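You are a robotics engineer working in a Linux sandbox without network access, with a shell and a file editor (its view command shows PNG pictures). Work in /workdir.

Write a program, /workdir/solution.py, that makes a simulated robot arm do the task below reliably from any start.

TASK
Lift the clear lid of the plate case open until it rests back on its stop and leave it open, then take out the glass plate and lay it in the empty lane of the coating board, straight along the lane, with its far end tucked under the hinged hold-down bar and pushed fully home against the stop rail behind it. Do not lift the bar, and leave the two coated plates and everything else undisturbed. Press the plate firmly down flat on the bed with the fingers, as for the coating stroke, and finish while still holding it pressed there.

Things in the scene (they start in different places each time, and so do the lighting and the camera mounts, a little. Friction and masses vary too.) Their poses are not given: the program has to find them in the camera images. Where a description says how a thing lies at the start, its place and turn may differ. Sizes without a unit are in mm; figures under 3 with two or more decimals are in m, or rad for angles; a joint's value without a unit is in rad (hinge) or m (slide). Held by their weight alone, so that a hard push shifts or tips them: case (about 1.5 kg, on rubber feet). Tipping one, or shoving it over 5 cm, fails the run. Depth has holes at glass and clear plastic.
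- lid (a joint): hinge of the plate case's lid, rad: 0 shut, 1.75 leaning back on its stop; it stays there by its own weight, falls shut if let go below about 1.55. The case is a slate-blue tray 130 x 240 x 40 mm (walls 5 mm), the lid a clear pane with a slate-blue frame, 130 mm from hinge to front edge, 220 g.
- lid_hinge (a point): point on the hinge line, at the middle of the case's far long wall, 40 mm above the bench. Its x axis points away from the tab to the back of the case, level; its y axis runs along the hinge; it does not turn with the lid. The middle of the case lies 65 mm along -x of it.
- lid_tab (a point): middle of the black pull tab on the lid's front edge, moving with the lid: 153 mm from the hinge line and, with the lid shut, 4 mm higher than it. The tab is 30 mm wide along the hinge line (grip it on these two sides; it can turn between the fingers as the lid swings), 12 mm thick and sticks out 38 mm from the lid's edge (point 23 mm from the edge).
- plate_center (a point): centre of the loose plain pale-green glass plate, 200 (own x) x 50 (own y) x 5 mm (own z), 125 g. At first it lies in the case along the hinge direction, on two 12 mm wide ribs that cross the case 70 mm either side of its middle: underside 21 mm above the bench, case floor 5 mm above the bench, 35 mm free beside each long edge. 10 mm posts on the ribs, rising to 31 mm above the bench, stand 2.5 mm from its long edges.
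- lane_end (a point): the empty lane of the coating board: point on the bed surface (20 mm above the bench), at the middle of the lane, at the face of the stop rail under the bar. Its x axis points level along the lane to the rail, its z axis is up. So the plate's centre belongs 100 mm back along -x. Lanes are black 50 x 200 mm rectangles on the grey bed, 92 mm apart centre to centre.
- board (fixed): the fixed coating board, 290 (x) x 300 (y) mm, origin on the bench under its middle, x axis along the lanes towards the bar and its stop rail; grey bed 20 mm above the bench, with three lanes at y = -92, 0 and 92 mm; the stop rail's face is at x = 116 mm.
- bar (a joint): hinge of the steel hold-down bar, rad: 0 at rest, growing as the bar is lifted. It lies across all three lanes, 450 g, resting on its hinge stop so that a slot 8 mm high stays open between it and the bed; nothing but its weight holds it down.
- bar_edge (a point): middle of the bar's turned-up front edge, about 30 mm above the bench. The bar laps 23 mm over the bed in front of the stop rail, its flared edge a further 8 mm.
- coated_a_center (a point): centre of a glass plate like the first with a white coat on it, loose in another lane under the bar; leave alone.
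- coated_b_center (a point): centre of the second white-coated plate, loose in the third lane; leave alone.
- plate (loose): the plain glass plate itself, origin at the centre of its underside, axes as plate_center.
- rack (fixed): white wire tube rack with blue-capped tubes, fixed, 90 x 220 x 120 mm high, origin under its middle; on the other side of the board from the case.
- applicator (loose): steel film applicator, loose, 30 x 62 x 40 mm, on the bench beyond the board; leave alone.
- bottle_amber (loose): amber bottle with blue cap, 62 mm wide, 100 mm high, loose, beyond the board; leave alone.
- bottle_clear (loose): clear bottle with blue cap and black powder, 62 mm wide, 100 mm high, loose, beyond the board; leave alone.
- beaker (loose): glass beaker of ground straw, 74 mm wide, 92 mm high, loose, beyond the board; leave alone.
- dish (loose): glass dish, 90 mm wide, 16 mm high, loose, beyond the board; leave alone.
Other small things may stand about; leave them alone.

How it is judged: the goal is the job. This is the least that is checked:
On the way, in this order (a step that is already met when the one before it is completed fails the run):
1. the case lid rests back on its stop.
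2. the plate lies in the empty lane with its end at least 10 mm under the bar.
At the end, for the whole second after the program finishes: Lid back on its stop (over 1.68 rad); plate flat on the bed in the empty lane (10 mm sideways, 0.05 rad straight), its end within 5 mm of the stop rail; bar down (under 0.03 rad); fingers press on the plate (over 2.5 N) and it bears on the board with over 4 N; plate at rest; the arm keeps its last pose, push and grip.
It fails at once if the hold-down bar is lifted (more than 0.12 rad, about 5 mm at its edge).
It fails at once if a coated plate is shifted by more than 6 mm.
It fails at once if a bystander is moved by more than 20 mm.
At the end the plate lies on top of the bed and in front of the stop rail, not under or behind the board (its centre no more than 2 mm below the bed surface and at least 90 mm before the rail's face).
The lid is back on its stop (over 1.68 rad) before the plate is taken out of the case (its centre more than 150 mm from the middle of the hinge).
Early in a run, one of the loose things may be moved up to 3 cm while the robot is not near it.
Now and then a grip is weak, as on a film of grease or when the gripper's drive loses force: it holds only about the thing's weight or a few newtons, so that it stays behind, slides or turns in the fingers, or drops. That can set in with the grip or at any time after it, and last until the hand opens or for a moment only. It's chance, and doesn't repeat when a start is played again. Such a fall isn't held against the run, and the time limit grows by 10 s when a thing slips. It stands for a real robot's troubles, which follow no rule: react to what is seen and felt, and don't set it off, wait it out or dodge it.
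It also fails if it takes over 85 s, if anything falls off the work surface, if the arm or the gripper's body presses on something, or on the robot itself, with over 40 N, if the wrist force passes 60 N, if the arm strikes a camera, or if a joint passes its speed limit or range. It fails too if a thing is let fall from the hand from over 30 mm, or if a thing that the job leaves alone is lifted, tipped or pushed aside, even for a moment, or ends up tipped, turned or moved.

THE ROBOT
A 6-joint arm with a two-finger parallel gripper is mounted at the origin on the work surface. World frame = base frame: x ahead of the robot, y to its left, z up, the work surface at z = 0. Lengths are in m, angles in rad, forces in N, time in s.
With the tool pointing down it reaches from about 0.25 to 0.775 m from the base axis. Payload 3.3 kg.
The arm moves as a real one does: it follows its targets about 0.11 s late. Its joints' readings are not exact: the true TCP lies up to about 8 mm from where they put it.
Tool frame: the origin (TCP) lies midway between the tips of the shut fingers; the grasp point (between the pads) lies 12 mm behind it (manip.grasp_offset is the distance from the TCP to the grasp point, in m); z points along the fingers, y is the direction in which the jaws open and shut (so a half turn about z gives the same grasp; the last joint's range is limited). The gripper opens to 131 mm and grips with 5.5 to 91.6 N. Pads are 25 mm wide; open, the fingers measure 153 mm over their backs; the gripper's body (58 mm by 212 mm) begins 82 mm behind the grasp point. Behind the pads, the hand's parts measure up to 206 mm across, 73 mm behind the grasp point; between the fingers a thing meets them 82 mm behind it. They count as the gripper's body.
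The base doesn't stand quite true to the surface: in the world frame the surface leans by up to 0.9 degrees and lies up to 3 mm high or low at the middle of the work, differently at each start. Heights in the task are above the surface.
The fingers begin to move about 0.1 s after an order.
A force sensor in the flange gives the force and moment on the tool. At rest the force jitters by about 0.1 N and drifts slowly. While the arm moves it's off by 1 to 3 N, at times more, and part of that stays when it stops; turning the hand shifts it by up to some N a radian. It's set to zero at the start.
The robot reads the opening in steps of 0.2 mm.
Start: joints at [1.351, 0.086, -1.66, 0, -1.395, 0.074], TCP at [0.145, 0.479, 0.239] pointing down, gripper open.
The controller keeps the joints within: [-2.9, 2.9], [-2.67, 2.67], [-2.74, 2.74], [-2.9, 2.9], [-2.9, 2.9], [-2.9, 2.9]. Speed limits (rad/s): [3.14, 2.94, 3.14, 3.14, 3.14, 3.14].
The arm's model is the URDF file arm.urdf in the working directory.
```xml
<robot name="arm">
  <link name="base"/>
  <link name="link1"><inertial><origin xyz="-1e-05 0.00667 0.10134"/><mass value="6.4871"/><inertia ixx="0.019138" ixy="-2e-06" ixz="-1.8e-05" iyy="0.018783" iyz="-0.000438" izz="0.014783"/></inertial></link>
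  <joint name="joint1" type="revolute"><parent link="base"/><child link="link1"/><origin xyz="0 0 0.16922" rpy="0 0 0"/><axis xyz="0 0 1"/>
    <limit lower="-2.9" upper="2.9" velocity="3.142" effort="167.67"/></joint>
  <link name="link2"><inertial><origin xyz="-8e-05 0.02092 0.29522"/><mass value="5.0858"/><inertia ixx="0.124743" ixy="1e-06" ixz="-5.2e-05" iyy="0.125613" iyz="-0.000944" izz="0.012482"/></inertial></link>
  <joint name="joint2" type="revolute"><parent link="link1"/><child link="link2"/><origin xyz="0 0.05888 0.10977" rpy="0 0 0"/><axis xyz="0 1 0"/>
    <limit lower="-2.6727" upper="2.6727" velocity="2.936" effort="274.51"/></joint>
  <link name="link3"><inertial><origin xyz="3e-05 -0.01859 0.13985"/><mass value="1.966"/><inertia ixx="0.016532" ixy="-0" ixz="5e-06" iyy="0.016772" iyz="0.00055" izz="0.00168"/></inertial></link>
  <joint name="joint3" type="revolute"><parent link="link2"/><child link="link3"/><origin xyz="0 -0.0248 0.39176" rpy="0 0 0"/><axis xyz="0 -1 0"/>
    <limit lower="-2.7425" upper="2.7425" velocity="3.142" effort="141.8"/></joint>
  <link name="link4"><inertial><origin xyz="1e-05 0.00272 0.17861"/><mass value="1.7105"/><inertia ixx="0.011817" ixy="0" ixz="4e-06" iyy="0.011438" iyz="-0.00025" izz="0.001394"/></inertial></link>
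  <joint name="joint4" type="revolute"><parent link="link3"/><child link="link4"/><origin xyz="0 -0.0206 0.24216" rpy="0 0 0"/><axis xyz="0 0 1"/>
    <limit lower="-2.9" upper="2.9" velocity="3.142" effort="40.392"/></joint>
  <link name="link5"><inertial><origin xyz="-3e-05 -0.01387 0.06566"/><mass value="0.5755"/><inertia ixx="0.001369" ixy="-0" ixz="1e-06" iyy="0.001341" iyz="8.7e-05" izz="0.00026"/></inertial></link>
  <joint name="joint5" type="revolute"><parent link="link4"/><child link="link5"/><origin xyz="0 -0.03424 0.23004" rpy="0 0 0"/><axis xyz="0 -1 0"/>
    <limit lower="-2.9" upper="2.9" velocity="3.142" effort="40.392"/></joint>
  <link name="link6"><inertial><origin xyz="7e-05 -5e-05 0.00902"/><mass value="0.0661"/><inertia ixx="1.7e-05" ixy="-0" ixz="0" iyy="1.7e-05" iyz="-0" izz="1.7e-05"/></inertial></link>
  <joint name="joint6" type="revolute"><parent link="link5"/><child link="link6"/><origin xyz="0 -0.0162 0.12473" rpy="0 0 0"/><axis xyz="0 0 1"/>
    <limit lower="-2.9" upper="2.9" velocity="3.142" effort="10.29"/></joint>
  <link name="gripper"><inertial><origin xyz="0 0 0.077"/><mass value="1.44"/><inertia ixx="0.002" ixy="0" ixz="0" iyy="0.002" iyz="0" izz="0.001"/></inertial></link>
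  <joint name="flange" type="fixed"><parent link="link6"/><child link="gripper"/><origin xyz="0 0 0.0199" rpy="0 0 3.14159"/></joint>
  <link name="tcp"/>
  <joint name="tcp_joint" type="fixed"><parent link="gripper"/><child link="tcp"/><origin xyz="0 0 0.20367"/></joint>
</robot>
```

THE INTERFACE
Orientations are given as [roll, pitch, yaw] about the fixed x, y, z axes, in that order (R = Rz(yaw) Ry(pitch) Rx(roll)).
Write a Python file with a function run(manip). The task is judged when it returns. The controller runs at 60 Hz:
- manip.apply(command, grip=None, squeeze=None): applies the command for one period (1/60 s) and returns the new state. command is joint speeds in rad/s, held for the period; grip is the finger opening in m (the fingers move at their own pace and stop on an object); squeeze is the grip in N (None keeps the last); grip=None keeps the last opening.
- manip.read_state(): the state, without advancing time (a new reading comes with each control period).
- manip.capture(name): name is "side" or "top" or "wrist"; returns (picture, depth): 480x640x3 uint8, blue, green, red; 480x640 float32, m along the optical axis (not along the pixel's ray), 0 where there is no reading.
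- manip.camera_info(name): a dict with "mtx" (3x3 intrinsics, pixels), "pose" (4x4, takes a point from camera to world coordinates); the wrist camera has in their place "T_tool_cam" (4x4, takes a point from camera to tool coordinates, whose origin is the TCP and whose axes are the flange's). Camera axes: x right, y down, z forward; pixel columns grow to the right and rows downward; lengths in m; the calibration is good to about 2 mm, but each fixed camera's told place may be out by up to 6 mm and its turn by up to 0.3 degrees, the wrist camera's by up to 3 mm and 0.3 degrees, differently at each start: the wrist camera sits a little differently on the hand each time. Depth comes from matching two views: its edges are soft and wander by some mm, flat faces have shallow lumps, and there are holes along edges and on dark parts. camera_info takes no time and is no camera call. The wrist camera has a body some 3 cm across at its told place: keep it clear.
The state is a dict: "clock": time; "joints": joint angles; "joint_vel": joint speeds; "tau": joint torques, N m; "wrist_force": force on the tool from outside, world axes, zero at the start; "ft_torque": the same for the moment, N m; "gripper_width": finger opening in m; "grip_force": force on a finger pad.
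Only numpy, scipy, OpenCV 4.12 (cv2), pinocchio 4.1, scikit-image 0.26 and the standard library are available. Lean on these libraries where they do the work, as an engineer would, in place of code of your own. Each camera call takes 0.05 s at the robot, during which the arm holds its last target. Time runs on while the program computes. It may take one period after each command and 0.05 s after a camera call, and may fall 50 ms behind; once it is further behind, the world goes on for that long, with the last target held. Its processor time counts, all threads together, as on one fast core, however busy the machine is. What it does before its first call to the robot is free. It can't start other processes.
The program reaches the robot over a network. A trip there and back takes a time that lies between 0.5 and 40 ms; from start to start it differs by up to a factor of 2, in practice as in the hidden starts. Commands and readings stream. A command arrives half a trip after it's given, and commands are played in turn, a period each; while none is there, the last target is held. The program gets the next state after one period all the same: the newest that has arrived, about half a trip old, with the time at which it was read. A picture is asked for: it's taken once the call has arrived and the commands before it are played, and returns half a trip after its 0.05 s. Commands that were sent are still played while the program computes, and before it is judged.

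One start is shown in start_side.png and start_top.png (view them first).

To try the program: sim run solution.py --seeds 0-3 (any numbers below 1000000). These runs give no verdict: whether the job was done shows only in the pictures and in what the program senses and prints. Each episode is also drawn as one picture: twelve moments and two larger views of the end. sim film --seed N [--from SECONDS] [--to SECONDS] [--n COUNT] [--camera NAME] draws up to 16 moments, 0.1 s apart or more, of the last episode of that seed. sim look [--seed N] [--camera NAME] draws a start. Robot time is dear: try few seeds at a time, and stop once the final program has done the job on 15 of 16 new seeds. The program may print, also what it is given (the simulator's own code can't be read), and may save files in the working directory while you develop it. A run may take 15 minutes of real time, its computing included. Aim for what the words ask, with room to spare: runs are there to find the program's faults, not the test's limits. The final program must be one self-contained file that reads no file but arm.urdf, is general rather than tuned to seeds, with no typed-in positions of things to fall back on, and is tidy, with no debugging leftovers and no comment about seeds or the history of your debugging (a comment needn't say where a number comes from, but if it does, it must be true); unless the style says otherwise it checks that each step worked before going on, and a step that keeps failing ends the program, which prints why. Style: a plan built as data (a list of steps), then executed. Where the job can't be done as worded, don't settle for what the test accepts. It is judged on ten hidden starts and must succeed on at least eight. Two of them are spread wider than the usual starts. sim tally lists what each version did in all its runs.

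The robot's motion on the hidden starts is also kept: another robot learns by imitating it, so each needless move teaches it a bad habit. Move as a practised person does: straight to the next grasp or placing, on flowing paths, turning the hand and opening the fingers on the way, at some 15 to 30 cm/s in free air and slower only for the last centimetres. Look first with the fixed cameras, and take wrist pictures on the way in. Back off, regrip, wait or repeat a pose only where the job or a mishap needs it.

View /workdir/start_side.png

View /workdir/start_top.png

```bash
cd /workdir; ls -la; sim --help; sim run --help; sim film --help; sim look --help; nproc; python -V; cat arm.urdf | head -5
```

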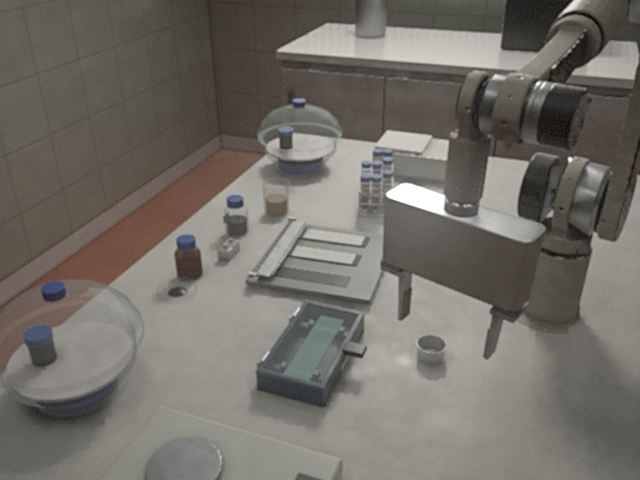

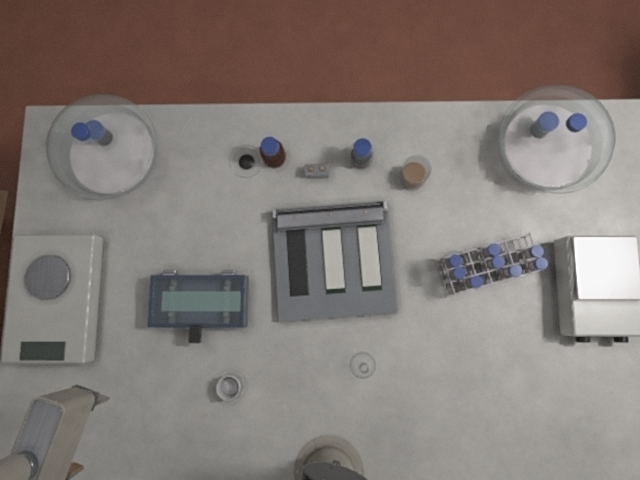

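```text
total 760
drwxr-xr-x  3 agent agent   4096 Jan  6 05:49 .
drwxr-xr-x 23 root  root    4096 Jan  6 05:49 ..
-rw-r--r--  1 agent agent   3051 Jan  1  1970 arm.urdf
drwxr-xr-x  2 agent agent   4096 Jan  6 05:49 pics
-rw-r--r--  1 agent agent 410106 Jan  1  1970 start_side.png
-rw-r--r--  1 agent agent 347456 Jan  1  1970 start_top.png
usage: sim [-h] {run,look,film,tally} ...

positional arguments:
  {run,look,film,tally}

options:
  -h, --help            show this help message and exit
usage: sim run [-h] [--seeds SEEDS] [--film] program

positional arguments:
  program

options:
  -h, --help     show this help message and exit
  --seeds SEEDS
  --film
usage: sim film [-h] [--seed SEED] [--from START] [--to STOP] [--n N]
                [--camera CAMERA]

options:
  -h, --help       show this help message and exit
  --seed SEED
  --from START
  --to STOP
  --n N
  --camera CAMERA
usage: sim look [-h] [--seed SEED] [--camera CAMERA]

options:
  -h, --help       show this help message and exit
  --seed SEED
  --camera CAMERA
4
Python 3.13.15
<robot name="arm">
  <link name="base"/>
  <link name="link1"><inertial><origin xyz="-1e-05 0.00667 0.10134"/><mass value="6.4871"/><inertia ixx="0.019138" ixy="-2e-06" ixz="-1.8e-05" iyy="0.018783" iyz="-0.000438" izz="0.014783"/></inertial></link>
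  <joint name="joint1" type="revolute"><parent link="base"/><child link="link1"/><origin xyz="0 0 0.16922" rpy="0 0 0"/><axis xyz="0 0 1"/>
    <limit lower="-2.9" upper="2.9" velocity="3.142" effort="167.67"/></joint>
```

```bash
cd /workdir; mkdir -p data; cat > cap.py <<'E'
import numpy as np, pickle, time, os
def run(manip):
    d={}
    for n in ['top','side','wrist']:
        d[n]=manip.capture(n); d[n+'_info']=manip.camera_info(n)
    d['state']=manip.read_state()
    d['top2']=manip.capture('top')
    k=len(os.listdir('data'))
    pickle.dump(d,open(f'data/s{k}.pkl','wb'))
    if k==0: print({n:d[n] for n in d if 'info' in n or n=='state'}, manip.grasp_offset, dir(manip))
E
time sim run cap.py --seeds 0-0; ls data pics; sim tally; sim look --seed 1; sim look --seed 1 --camera foo
```

```text
seed 0: ran (1.51 s)
  peaks (forces smoothed over 0.04 s; joint_speed as a share of its limit): {'wrist_N': 0.03, 'joint_speed': 0.0}
  printed:
    {'top_info': {'mtx': array([[467.35900157,   0.        , 322.13352928],
           [  0.        , 467.35900157, 239.09875222],
           [  0.        ,   0.        ,   1.        ]]), 'pose': array([[ 0.01101798, -0.99152616,  0.12943908,  0.4009538 ],
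           [-0.99990438, -0.00984306,  0.0097133 , -0.0176595 ],
           [-0.00835692, -0.12953372, -0.9915398 ,  1.20657972],
           [ 0.        ,  0.        ,  0.        ,  1.        ]])}, 'side_info': {'mtx': array([[646.2046657 ,   0.        , 311.7578821 ],
           [  0.        , 646.2046657 , 240.22054865],
           [  0.        ,   0.        ,   1.        ]]), 'pose': array([[-0.92211752, -0.18770263,  0.33832972,  0.02946457],
           [-0.38683601,  0.46435403, -0.79670147,  1.22568112],
           [-0.00756181, -0.8655305 , -0.50079913,  0.83090934],
           [ 0.        ,  0.        ,  0.        ,  1.        ]])}, 'wrist_info': {'mtx': array([[419.53952409,   0.        , 320.43069027],
           [  0.        , 419.53952409, 237.52065125],
           [  0.        ,   0.        ,   1.        ]]), 'T_tool_cam': array([[-6.00431685e-04, -9.71216912e-01, -2.38196030e-01,
             7.28028070e-02],
           [ 9.99999708e-01, -4.70671892e-04, -6.01634748e-04,
            -4.19127440e-03],
           [ 4.72205666e-04, -2.38196322e-01,  9.71216912e-01,
            -1.84095562e-01],
           [ 0.00000000e+00,  0.00000000e+00,  0.00000000e+00,
             1.00000000e+00]])}, 'state': {'clock': 0.15, 'joints': array([ 1.35100014e+00,  8.64996619e-02, -1.66078923e+00,  1.15251123e-04,
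           -1.39519689e+00,  7.40003635e-02]), 'joint_vel': array([ 3.90204590e-04,  7.79028730e-05,  6.93791435e-04, -6.51133790e-04,
           -2.67152451e-04,  4.17403019e-04]), 'tau': array([ 6.49385542e-02, -2.96990470e+01,  1.90484896e+01, -1.05221591e+00,
           -2.50844994e-02, -9.12492947e-02]), 'wrist_force': array([-0.02336512,  0.11331458, -0.11204696]), 'ft_torque': array([ 0.00886662, -0.01039267, -0.00401199]), 'grip_force': 0.0, 'gripper_width': 0.131208}} 0.0115 ['Unreachable', '__class__', '__delattr__', '__dict__', '__dir__', '__doc__', '__eq__', '__format__', '__ge__', '__getattribute__', '__getstate__', '__gt__', '__hash__', '__init__', '__init_subclass__', '__le__', '__lt__', '__module__', '__ne__', '__new__', '__reduce__', '__reduce_ex__', '__repr__', '__setattr__', '__sizeof__', '__str__', '__subclasshook__', '__weakref__', 'apply', 'camera_info', 'capture', 'grasp_offset', 'read_state']
1 run
data:
s0.pkl

pics:
version 1, cap.py: 1 runs, on seeds 0; peak wrist force 0 N, highest fall 0 mm, largest shift of a thing to be left alone 0 mm
The program as it stands hasn't run.
picture: /workdir/pics/look_1.png

real	0m4.542s
user	0m0.027s
sys	0m0.000s
refused: cameras: side, top, wrist
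```

```bash
cd /workdir; for s in 1 2 3 4 5 6 7 8 9 10 11; do sim run cap.py --seeds $s | head -1; done; ls data pics; python -c "
import pickle,cv2,numpy as np
ims=[pickle.load(open(f'data/s{k}.pkl','rb'))['top'][0] for k in range(12)]
cv2.imwrite('pics/tops.png',np.vstack([np.hstack(ims[i*3:i*3+3]) for i in range(4)]))
ims=[pickle.load(open(f'data/s{k}.pkl','rb'))['side'][0] for k in range(12)]
cv2.imwrite('pics/sides.png',np.vstack([np.hstack(ims[i*3:i*3+3]) for i in range(4)]))
"
```

View /workdir/pics/tops.png

View /workdir/pics/sides.png

```text
seed 1: ran (1.51 s)
seed 2: ran (1.51 s)
seed 3: ran (1.51 s)
seed 4: ran (1.51 s)
seed 5: ran (1.51 s)
seed 6: ran (1.51 s)
seed 7: ran (1.51 s)
seed 8: ran (1.51 s)
seed 9: ran (1.51 s)
seed 10: ran (1.51 s)
seed 11: ran (1.51 s)
data:
s0.pkl
s1.pkl
s10.pkl
s11.pkl
s2.pkl
s3.pkl
s4.pkl
s5.pkl
s6.pkl
s7.pkl
s8.pkl
s9.pkl

pics:
look_1.png
```

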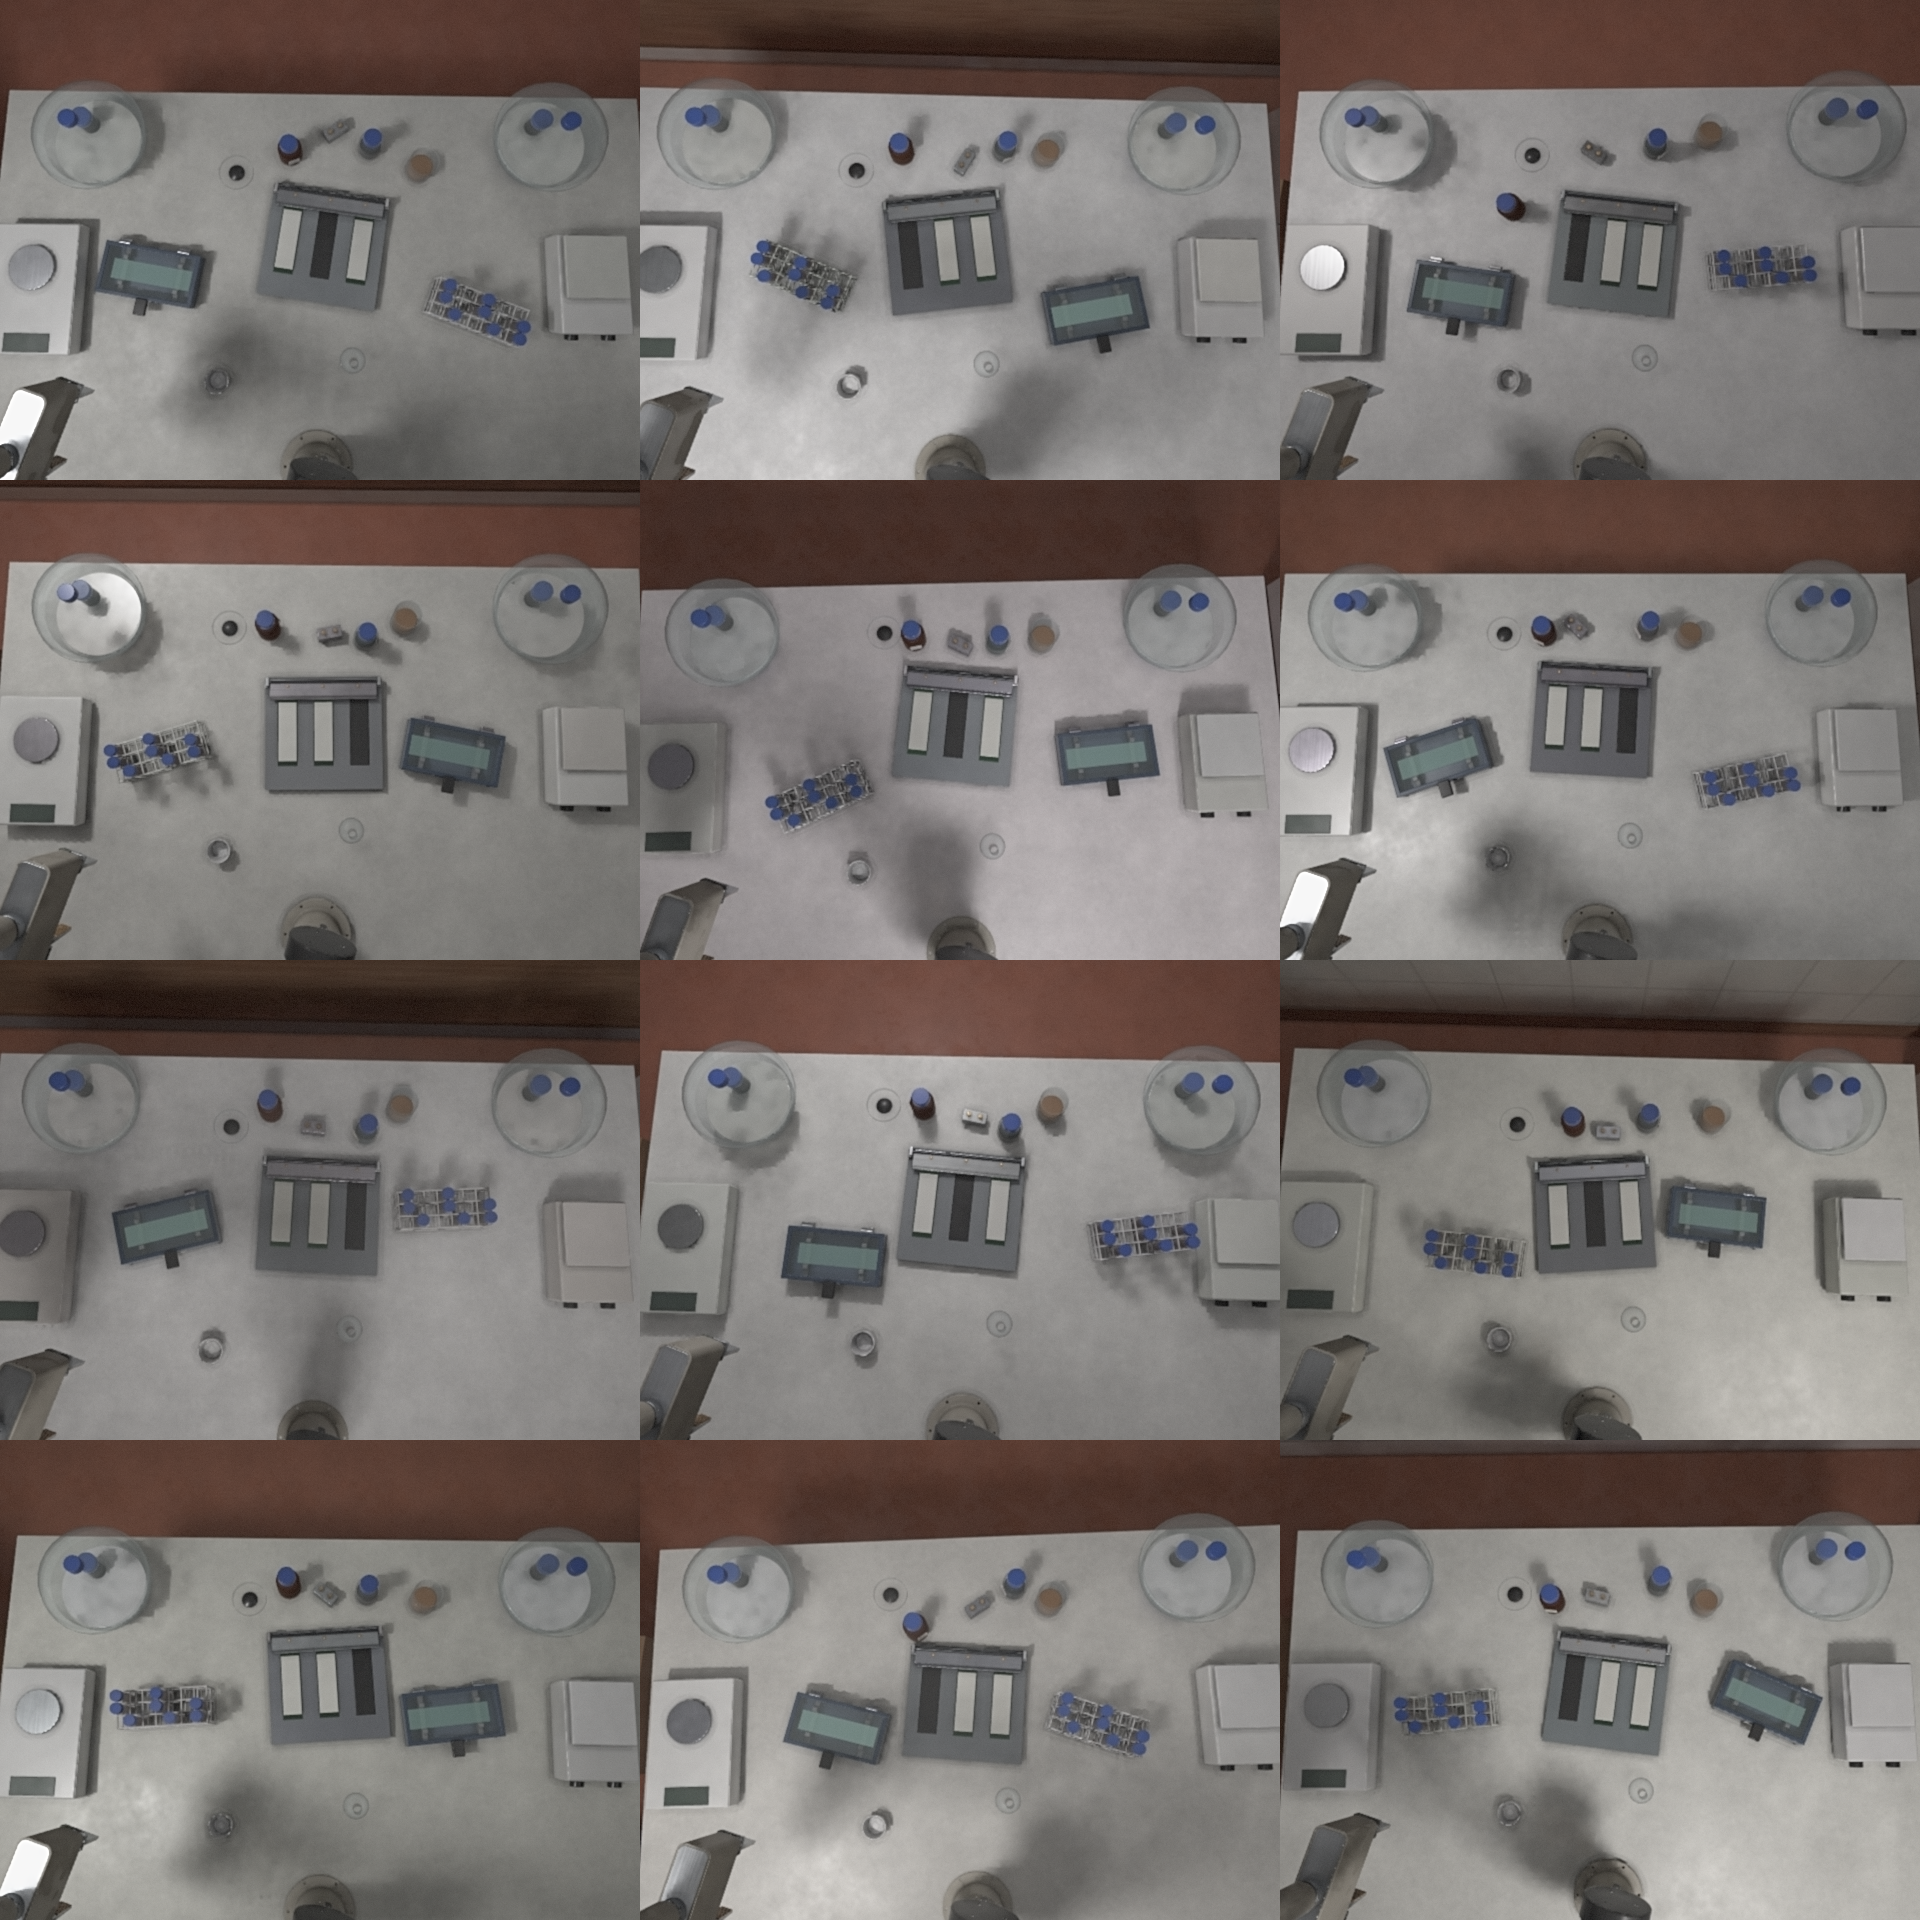

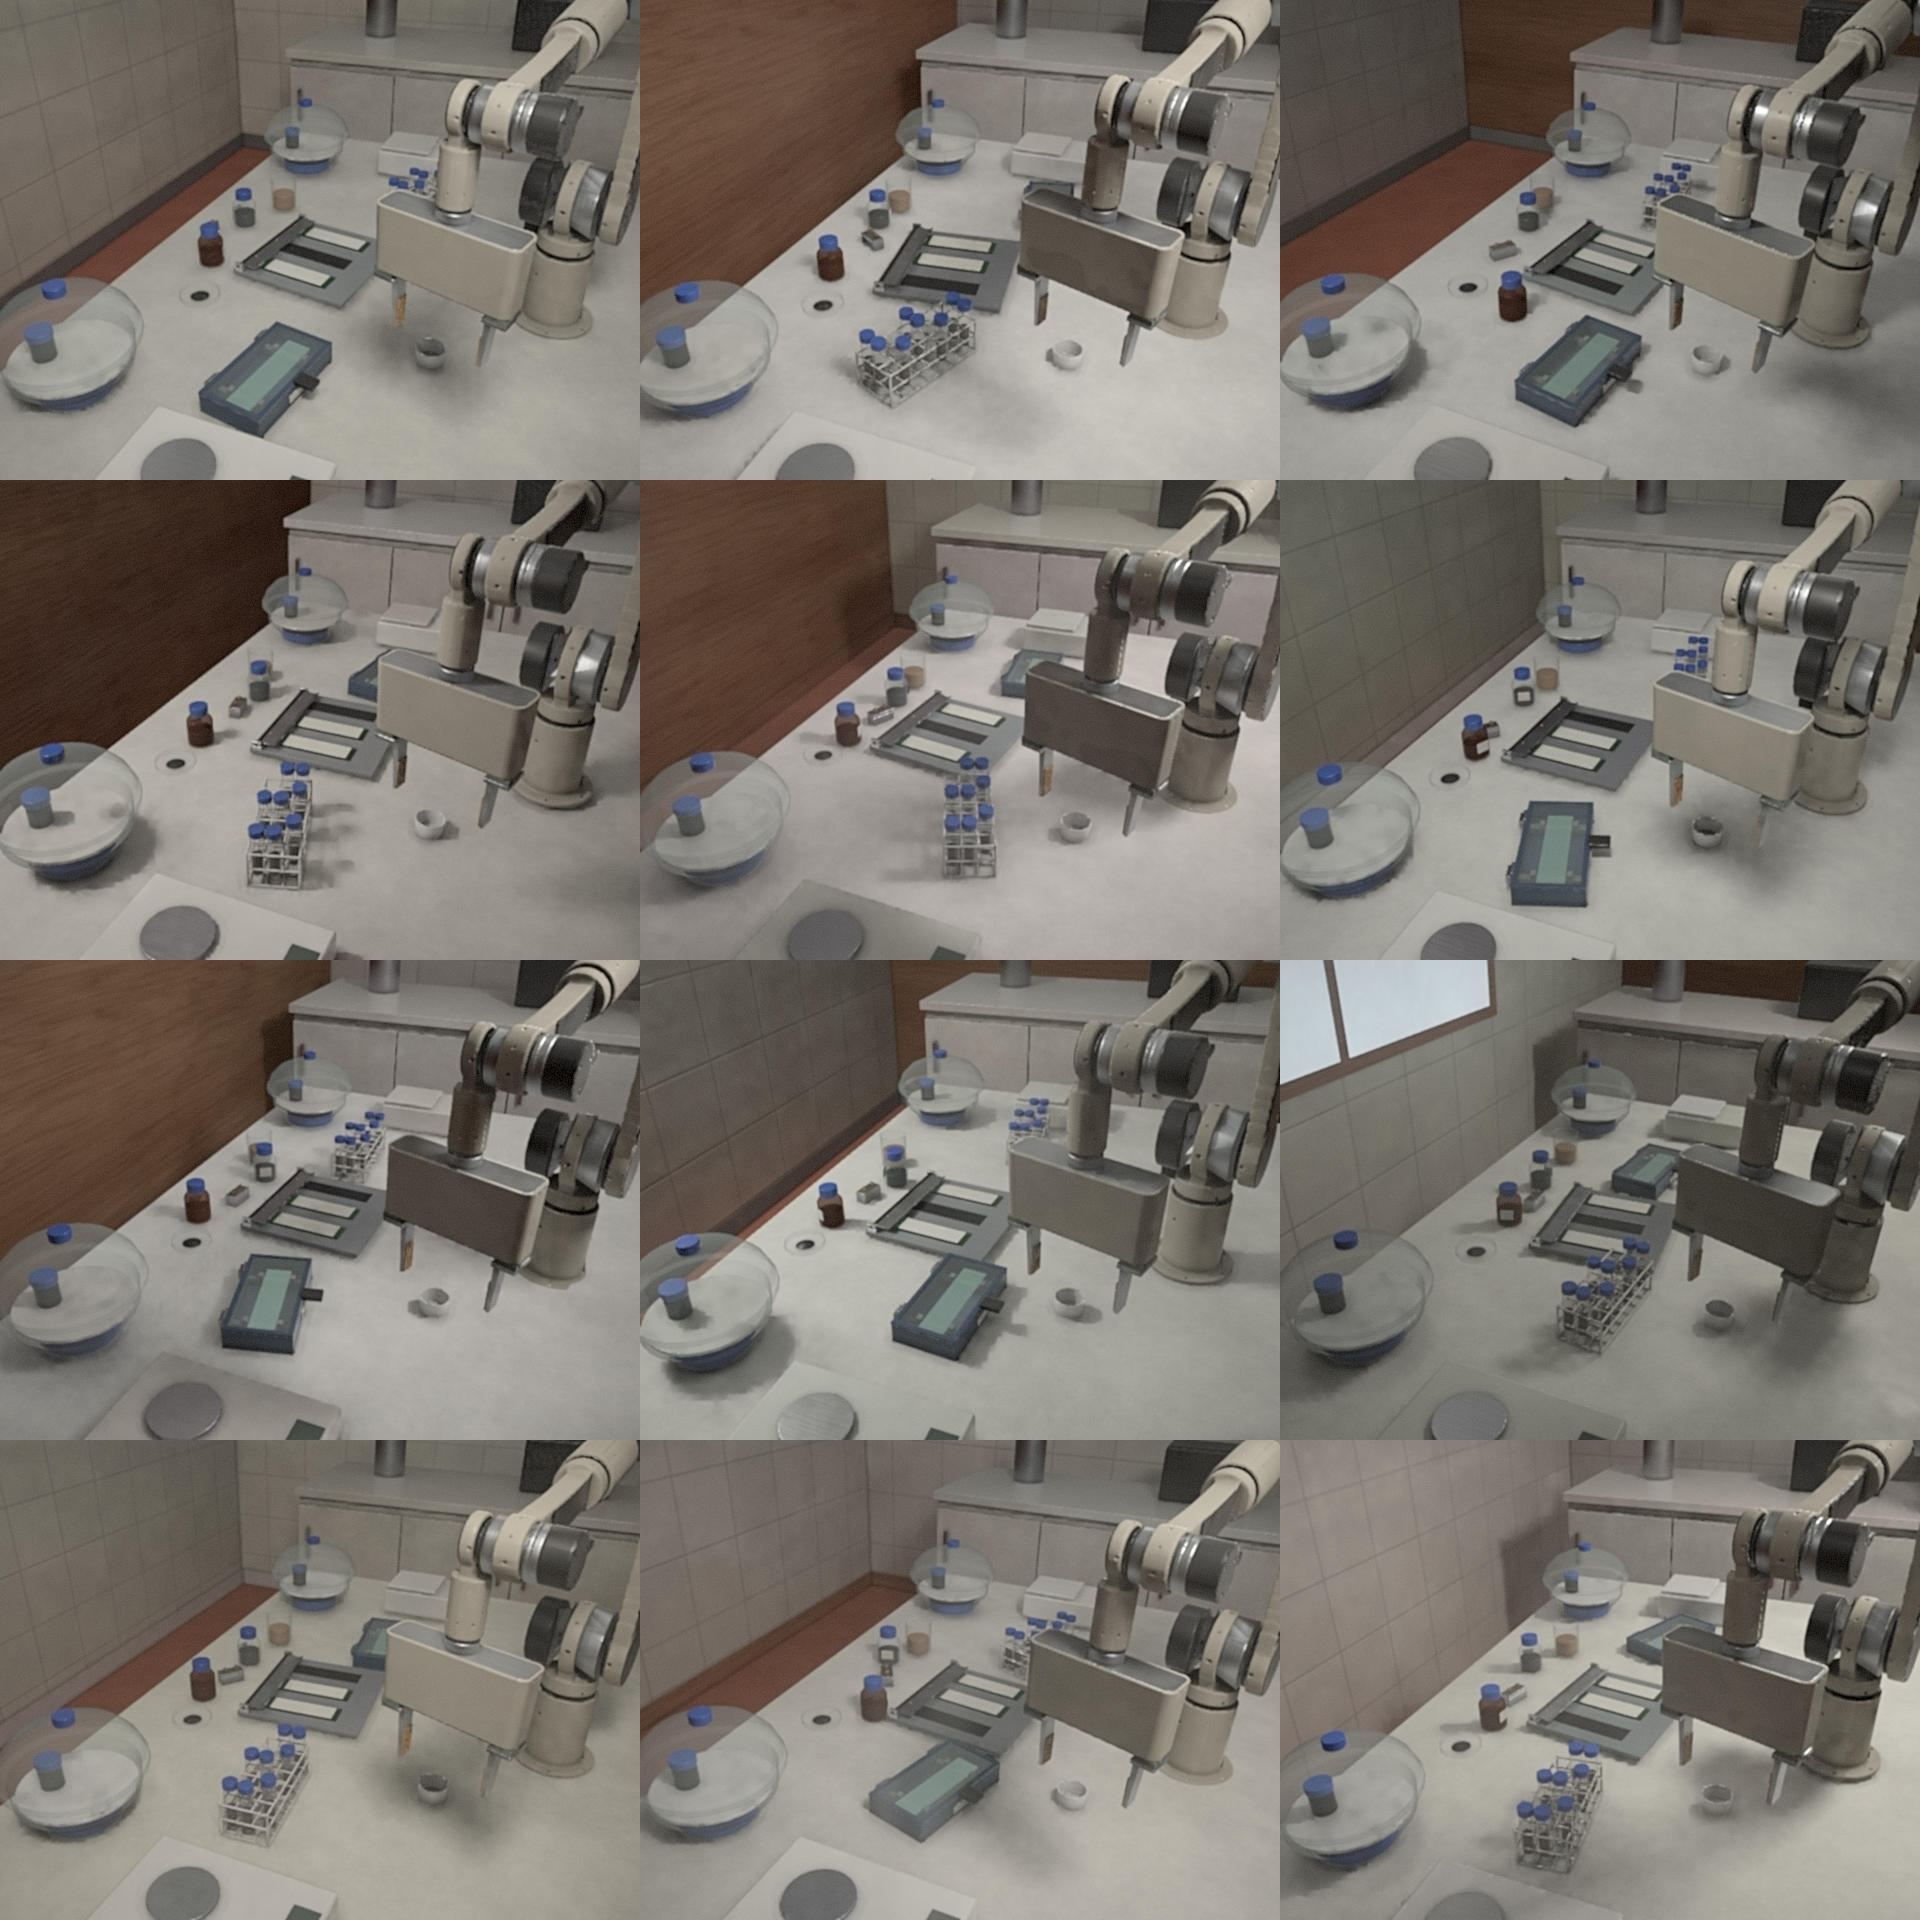

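```bash
cd /workdir; cat > v.py <<'E'
import pickle,cv2,numpy as np
def load(k): return pickle.load(open(f'data/s{k}.pkl','rb'))
def cloud(dep,K,T):
    v,u=np.mgrid[:480,:640]
    P=np.stack([(u-K[0,2])/K[0,0]*dep,(v-K[1,2])/K[1,1]*dep,dep],-1)
    return P@T[:3,:3].T+T[:3,3]
E
python -c "
from v import *
d=load(0)
im,dep=d['top'];P=cloud(dep,d['top_info']['mtx'],d['top_info']['pose'])
h=cv2.applyColorMap(np.clip((P[...,2]+.01)/.08*255,0,255).astype('u1'),cv2.COLORMAP_JET);h[dep==0]=0
c=lambda a:cv2.resize(a[160:340,80:400],None,fx=4,fy=4,interpolation=cv2.INTER_CUBIC)
w,wd=d['wrist']
wh=cv2.applyColorMap(np.clip(wd/.6*255,0,255).astype('u1'),cv2.COLORMAP_JET);wh[wd==0]=0
cv2.imwrite('pics/a.png',np.vstack([c(im),c(h),np.hstack([w,wh])]))
for k in range(12):
  d=load(k);print(d['wrist_info']['T_tool_cam'][:3].round(4).ravel(),d['wrist_info']['mtx'][0,0])
"
```

View /workdir/pics/a.png

```text
[-6.000e-04 -9.712e-01 -2.382e-01  7.280e-02  1.000e+00 -5.000e-04
 -6.000e-04 -4.200e-03  5.000e-04 -2.382e-01  9.712e-01 -1.841e-01] 419.53952408928876
[-6.000e-04 -9.712e-01 -2.382e-01  7.280e-02  1.000e+00 -5.000e-04
 -6.000e-04 -4.200e-03  5.000e-04 -2.382e-01  9.712e-01 -1.841e-01] 419.53952408928876
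[-6.000e-04 -9.712e-01 -2.382e-01  7.280e-02  1.000e+00 -5.000e-04
 -6.000e-04 -4.200e-03  5.000e-04 -2.382e-01  9.712e-01 -1.841e-01] 419.53952408928876
[-6.000e-04 -9.712e-01 -2.382e-01  7.280e-02  1.000e+00 -5.000e-04
 -6.000e-04 -4.200e-03  5.000e-04 -2.382e-01  9.712e-01 -1.841e-01] 419.53952408928876
[-6.000e-04 -9.712e-01 -2.382e-01  7.280e-02  1.000e+00 -5.000e-04
 -6.000e-04 -4.200e-03  5.000e-04 -2.382e-01  9.712e-01 -1.841e-01] 419.53952408928876
[-6.000e-04 -9.712e-01 -2.382e-01  7.280e-02  1.000e+00 -5.000e-04
 -6.000e-04 -4.200e-03  5.000e-04 -2.382e-01  9.712e-01 -1.841e-01] 419.53952408928876
[-6.000e-04 -9.712e-01 -2.382e-01  7.280e-02  1.000e+00 -5.000e-04
 -6.000e-04 -4.200e-03  5.000e-04 -2.382e-01  9.712e-01 -1.841e-01] 419.53952408928876
[-6.000e-04 -9.712e-01 -2.382e-01  7.280e-02  1.000e+00 -5.000e-04
 -6.000e-04 -4.200e-03  5.000e-04 -2.382e-01  9.712e-01 -1.841e-01] 419.53952408928876
[-6.000e-04 -9.712e-01 -2.382e-01  7.280e-02  1.000e+00 -5.000e-04
 -6.000e-04 -4.200e-03  5.000e-04 -2.382e-01  9.712e-01 -1.841e-01] 419.53952408928876
[-6.000e-04 -9.712e-01 -2.382e-01  7.280e-02  1.000e+00 -5.000e-04
 -6.000e-04 -4.200e-03  5.000e-04 -2.382e-01  9.712e-01 -1.841e-01] 419.53952408928876
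[-6.000e-04 -9.712e-01 -2.382e-01  7.280e-02  1.000e+00 -5.000e-04
 -6.000e-04 -4.200e-03  5.000e-04 -2.382e-01  9.712e-01 -1.841e-01] 419.53952408928876
[-6.000e-04 -9.712e-01 -2.382e-01  7.280e-02  1.000e+00 -5.000e-04
 -6.000e-04 -4.200e-03  5.000e-04 -2.382e-01  9.712e-01 -1.841e-01] 419.53952408928876
```

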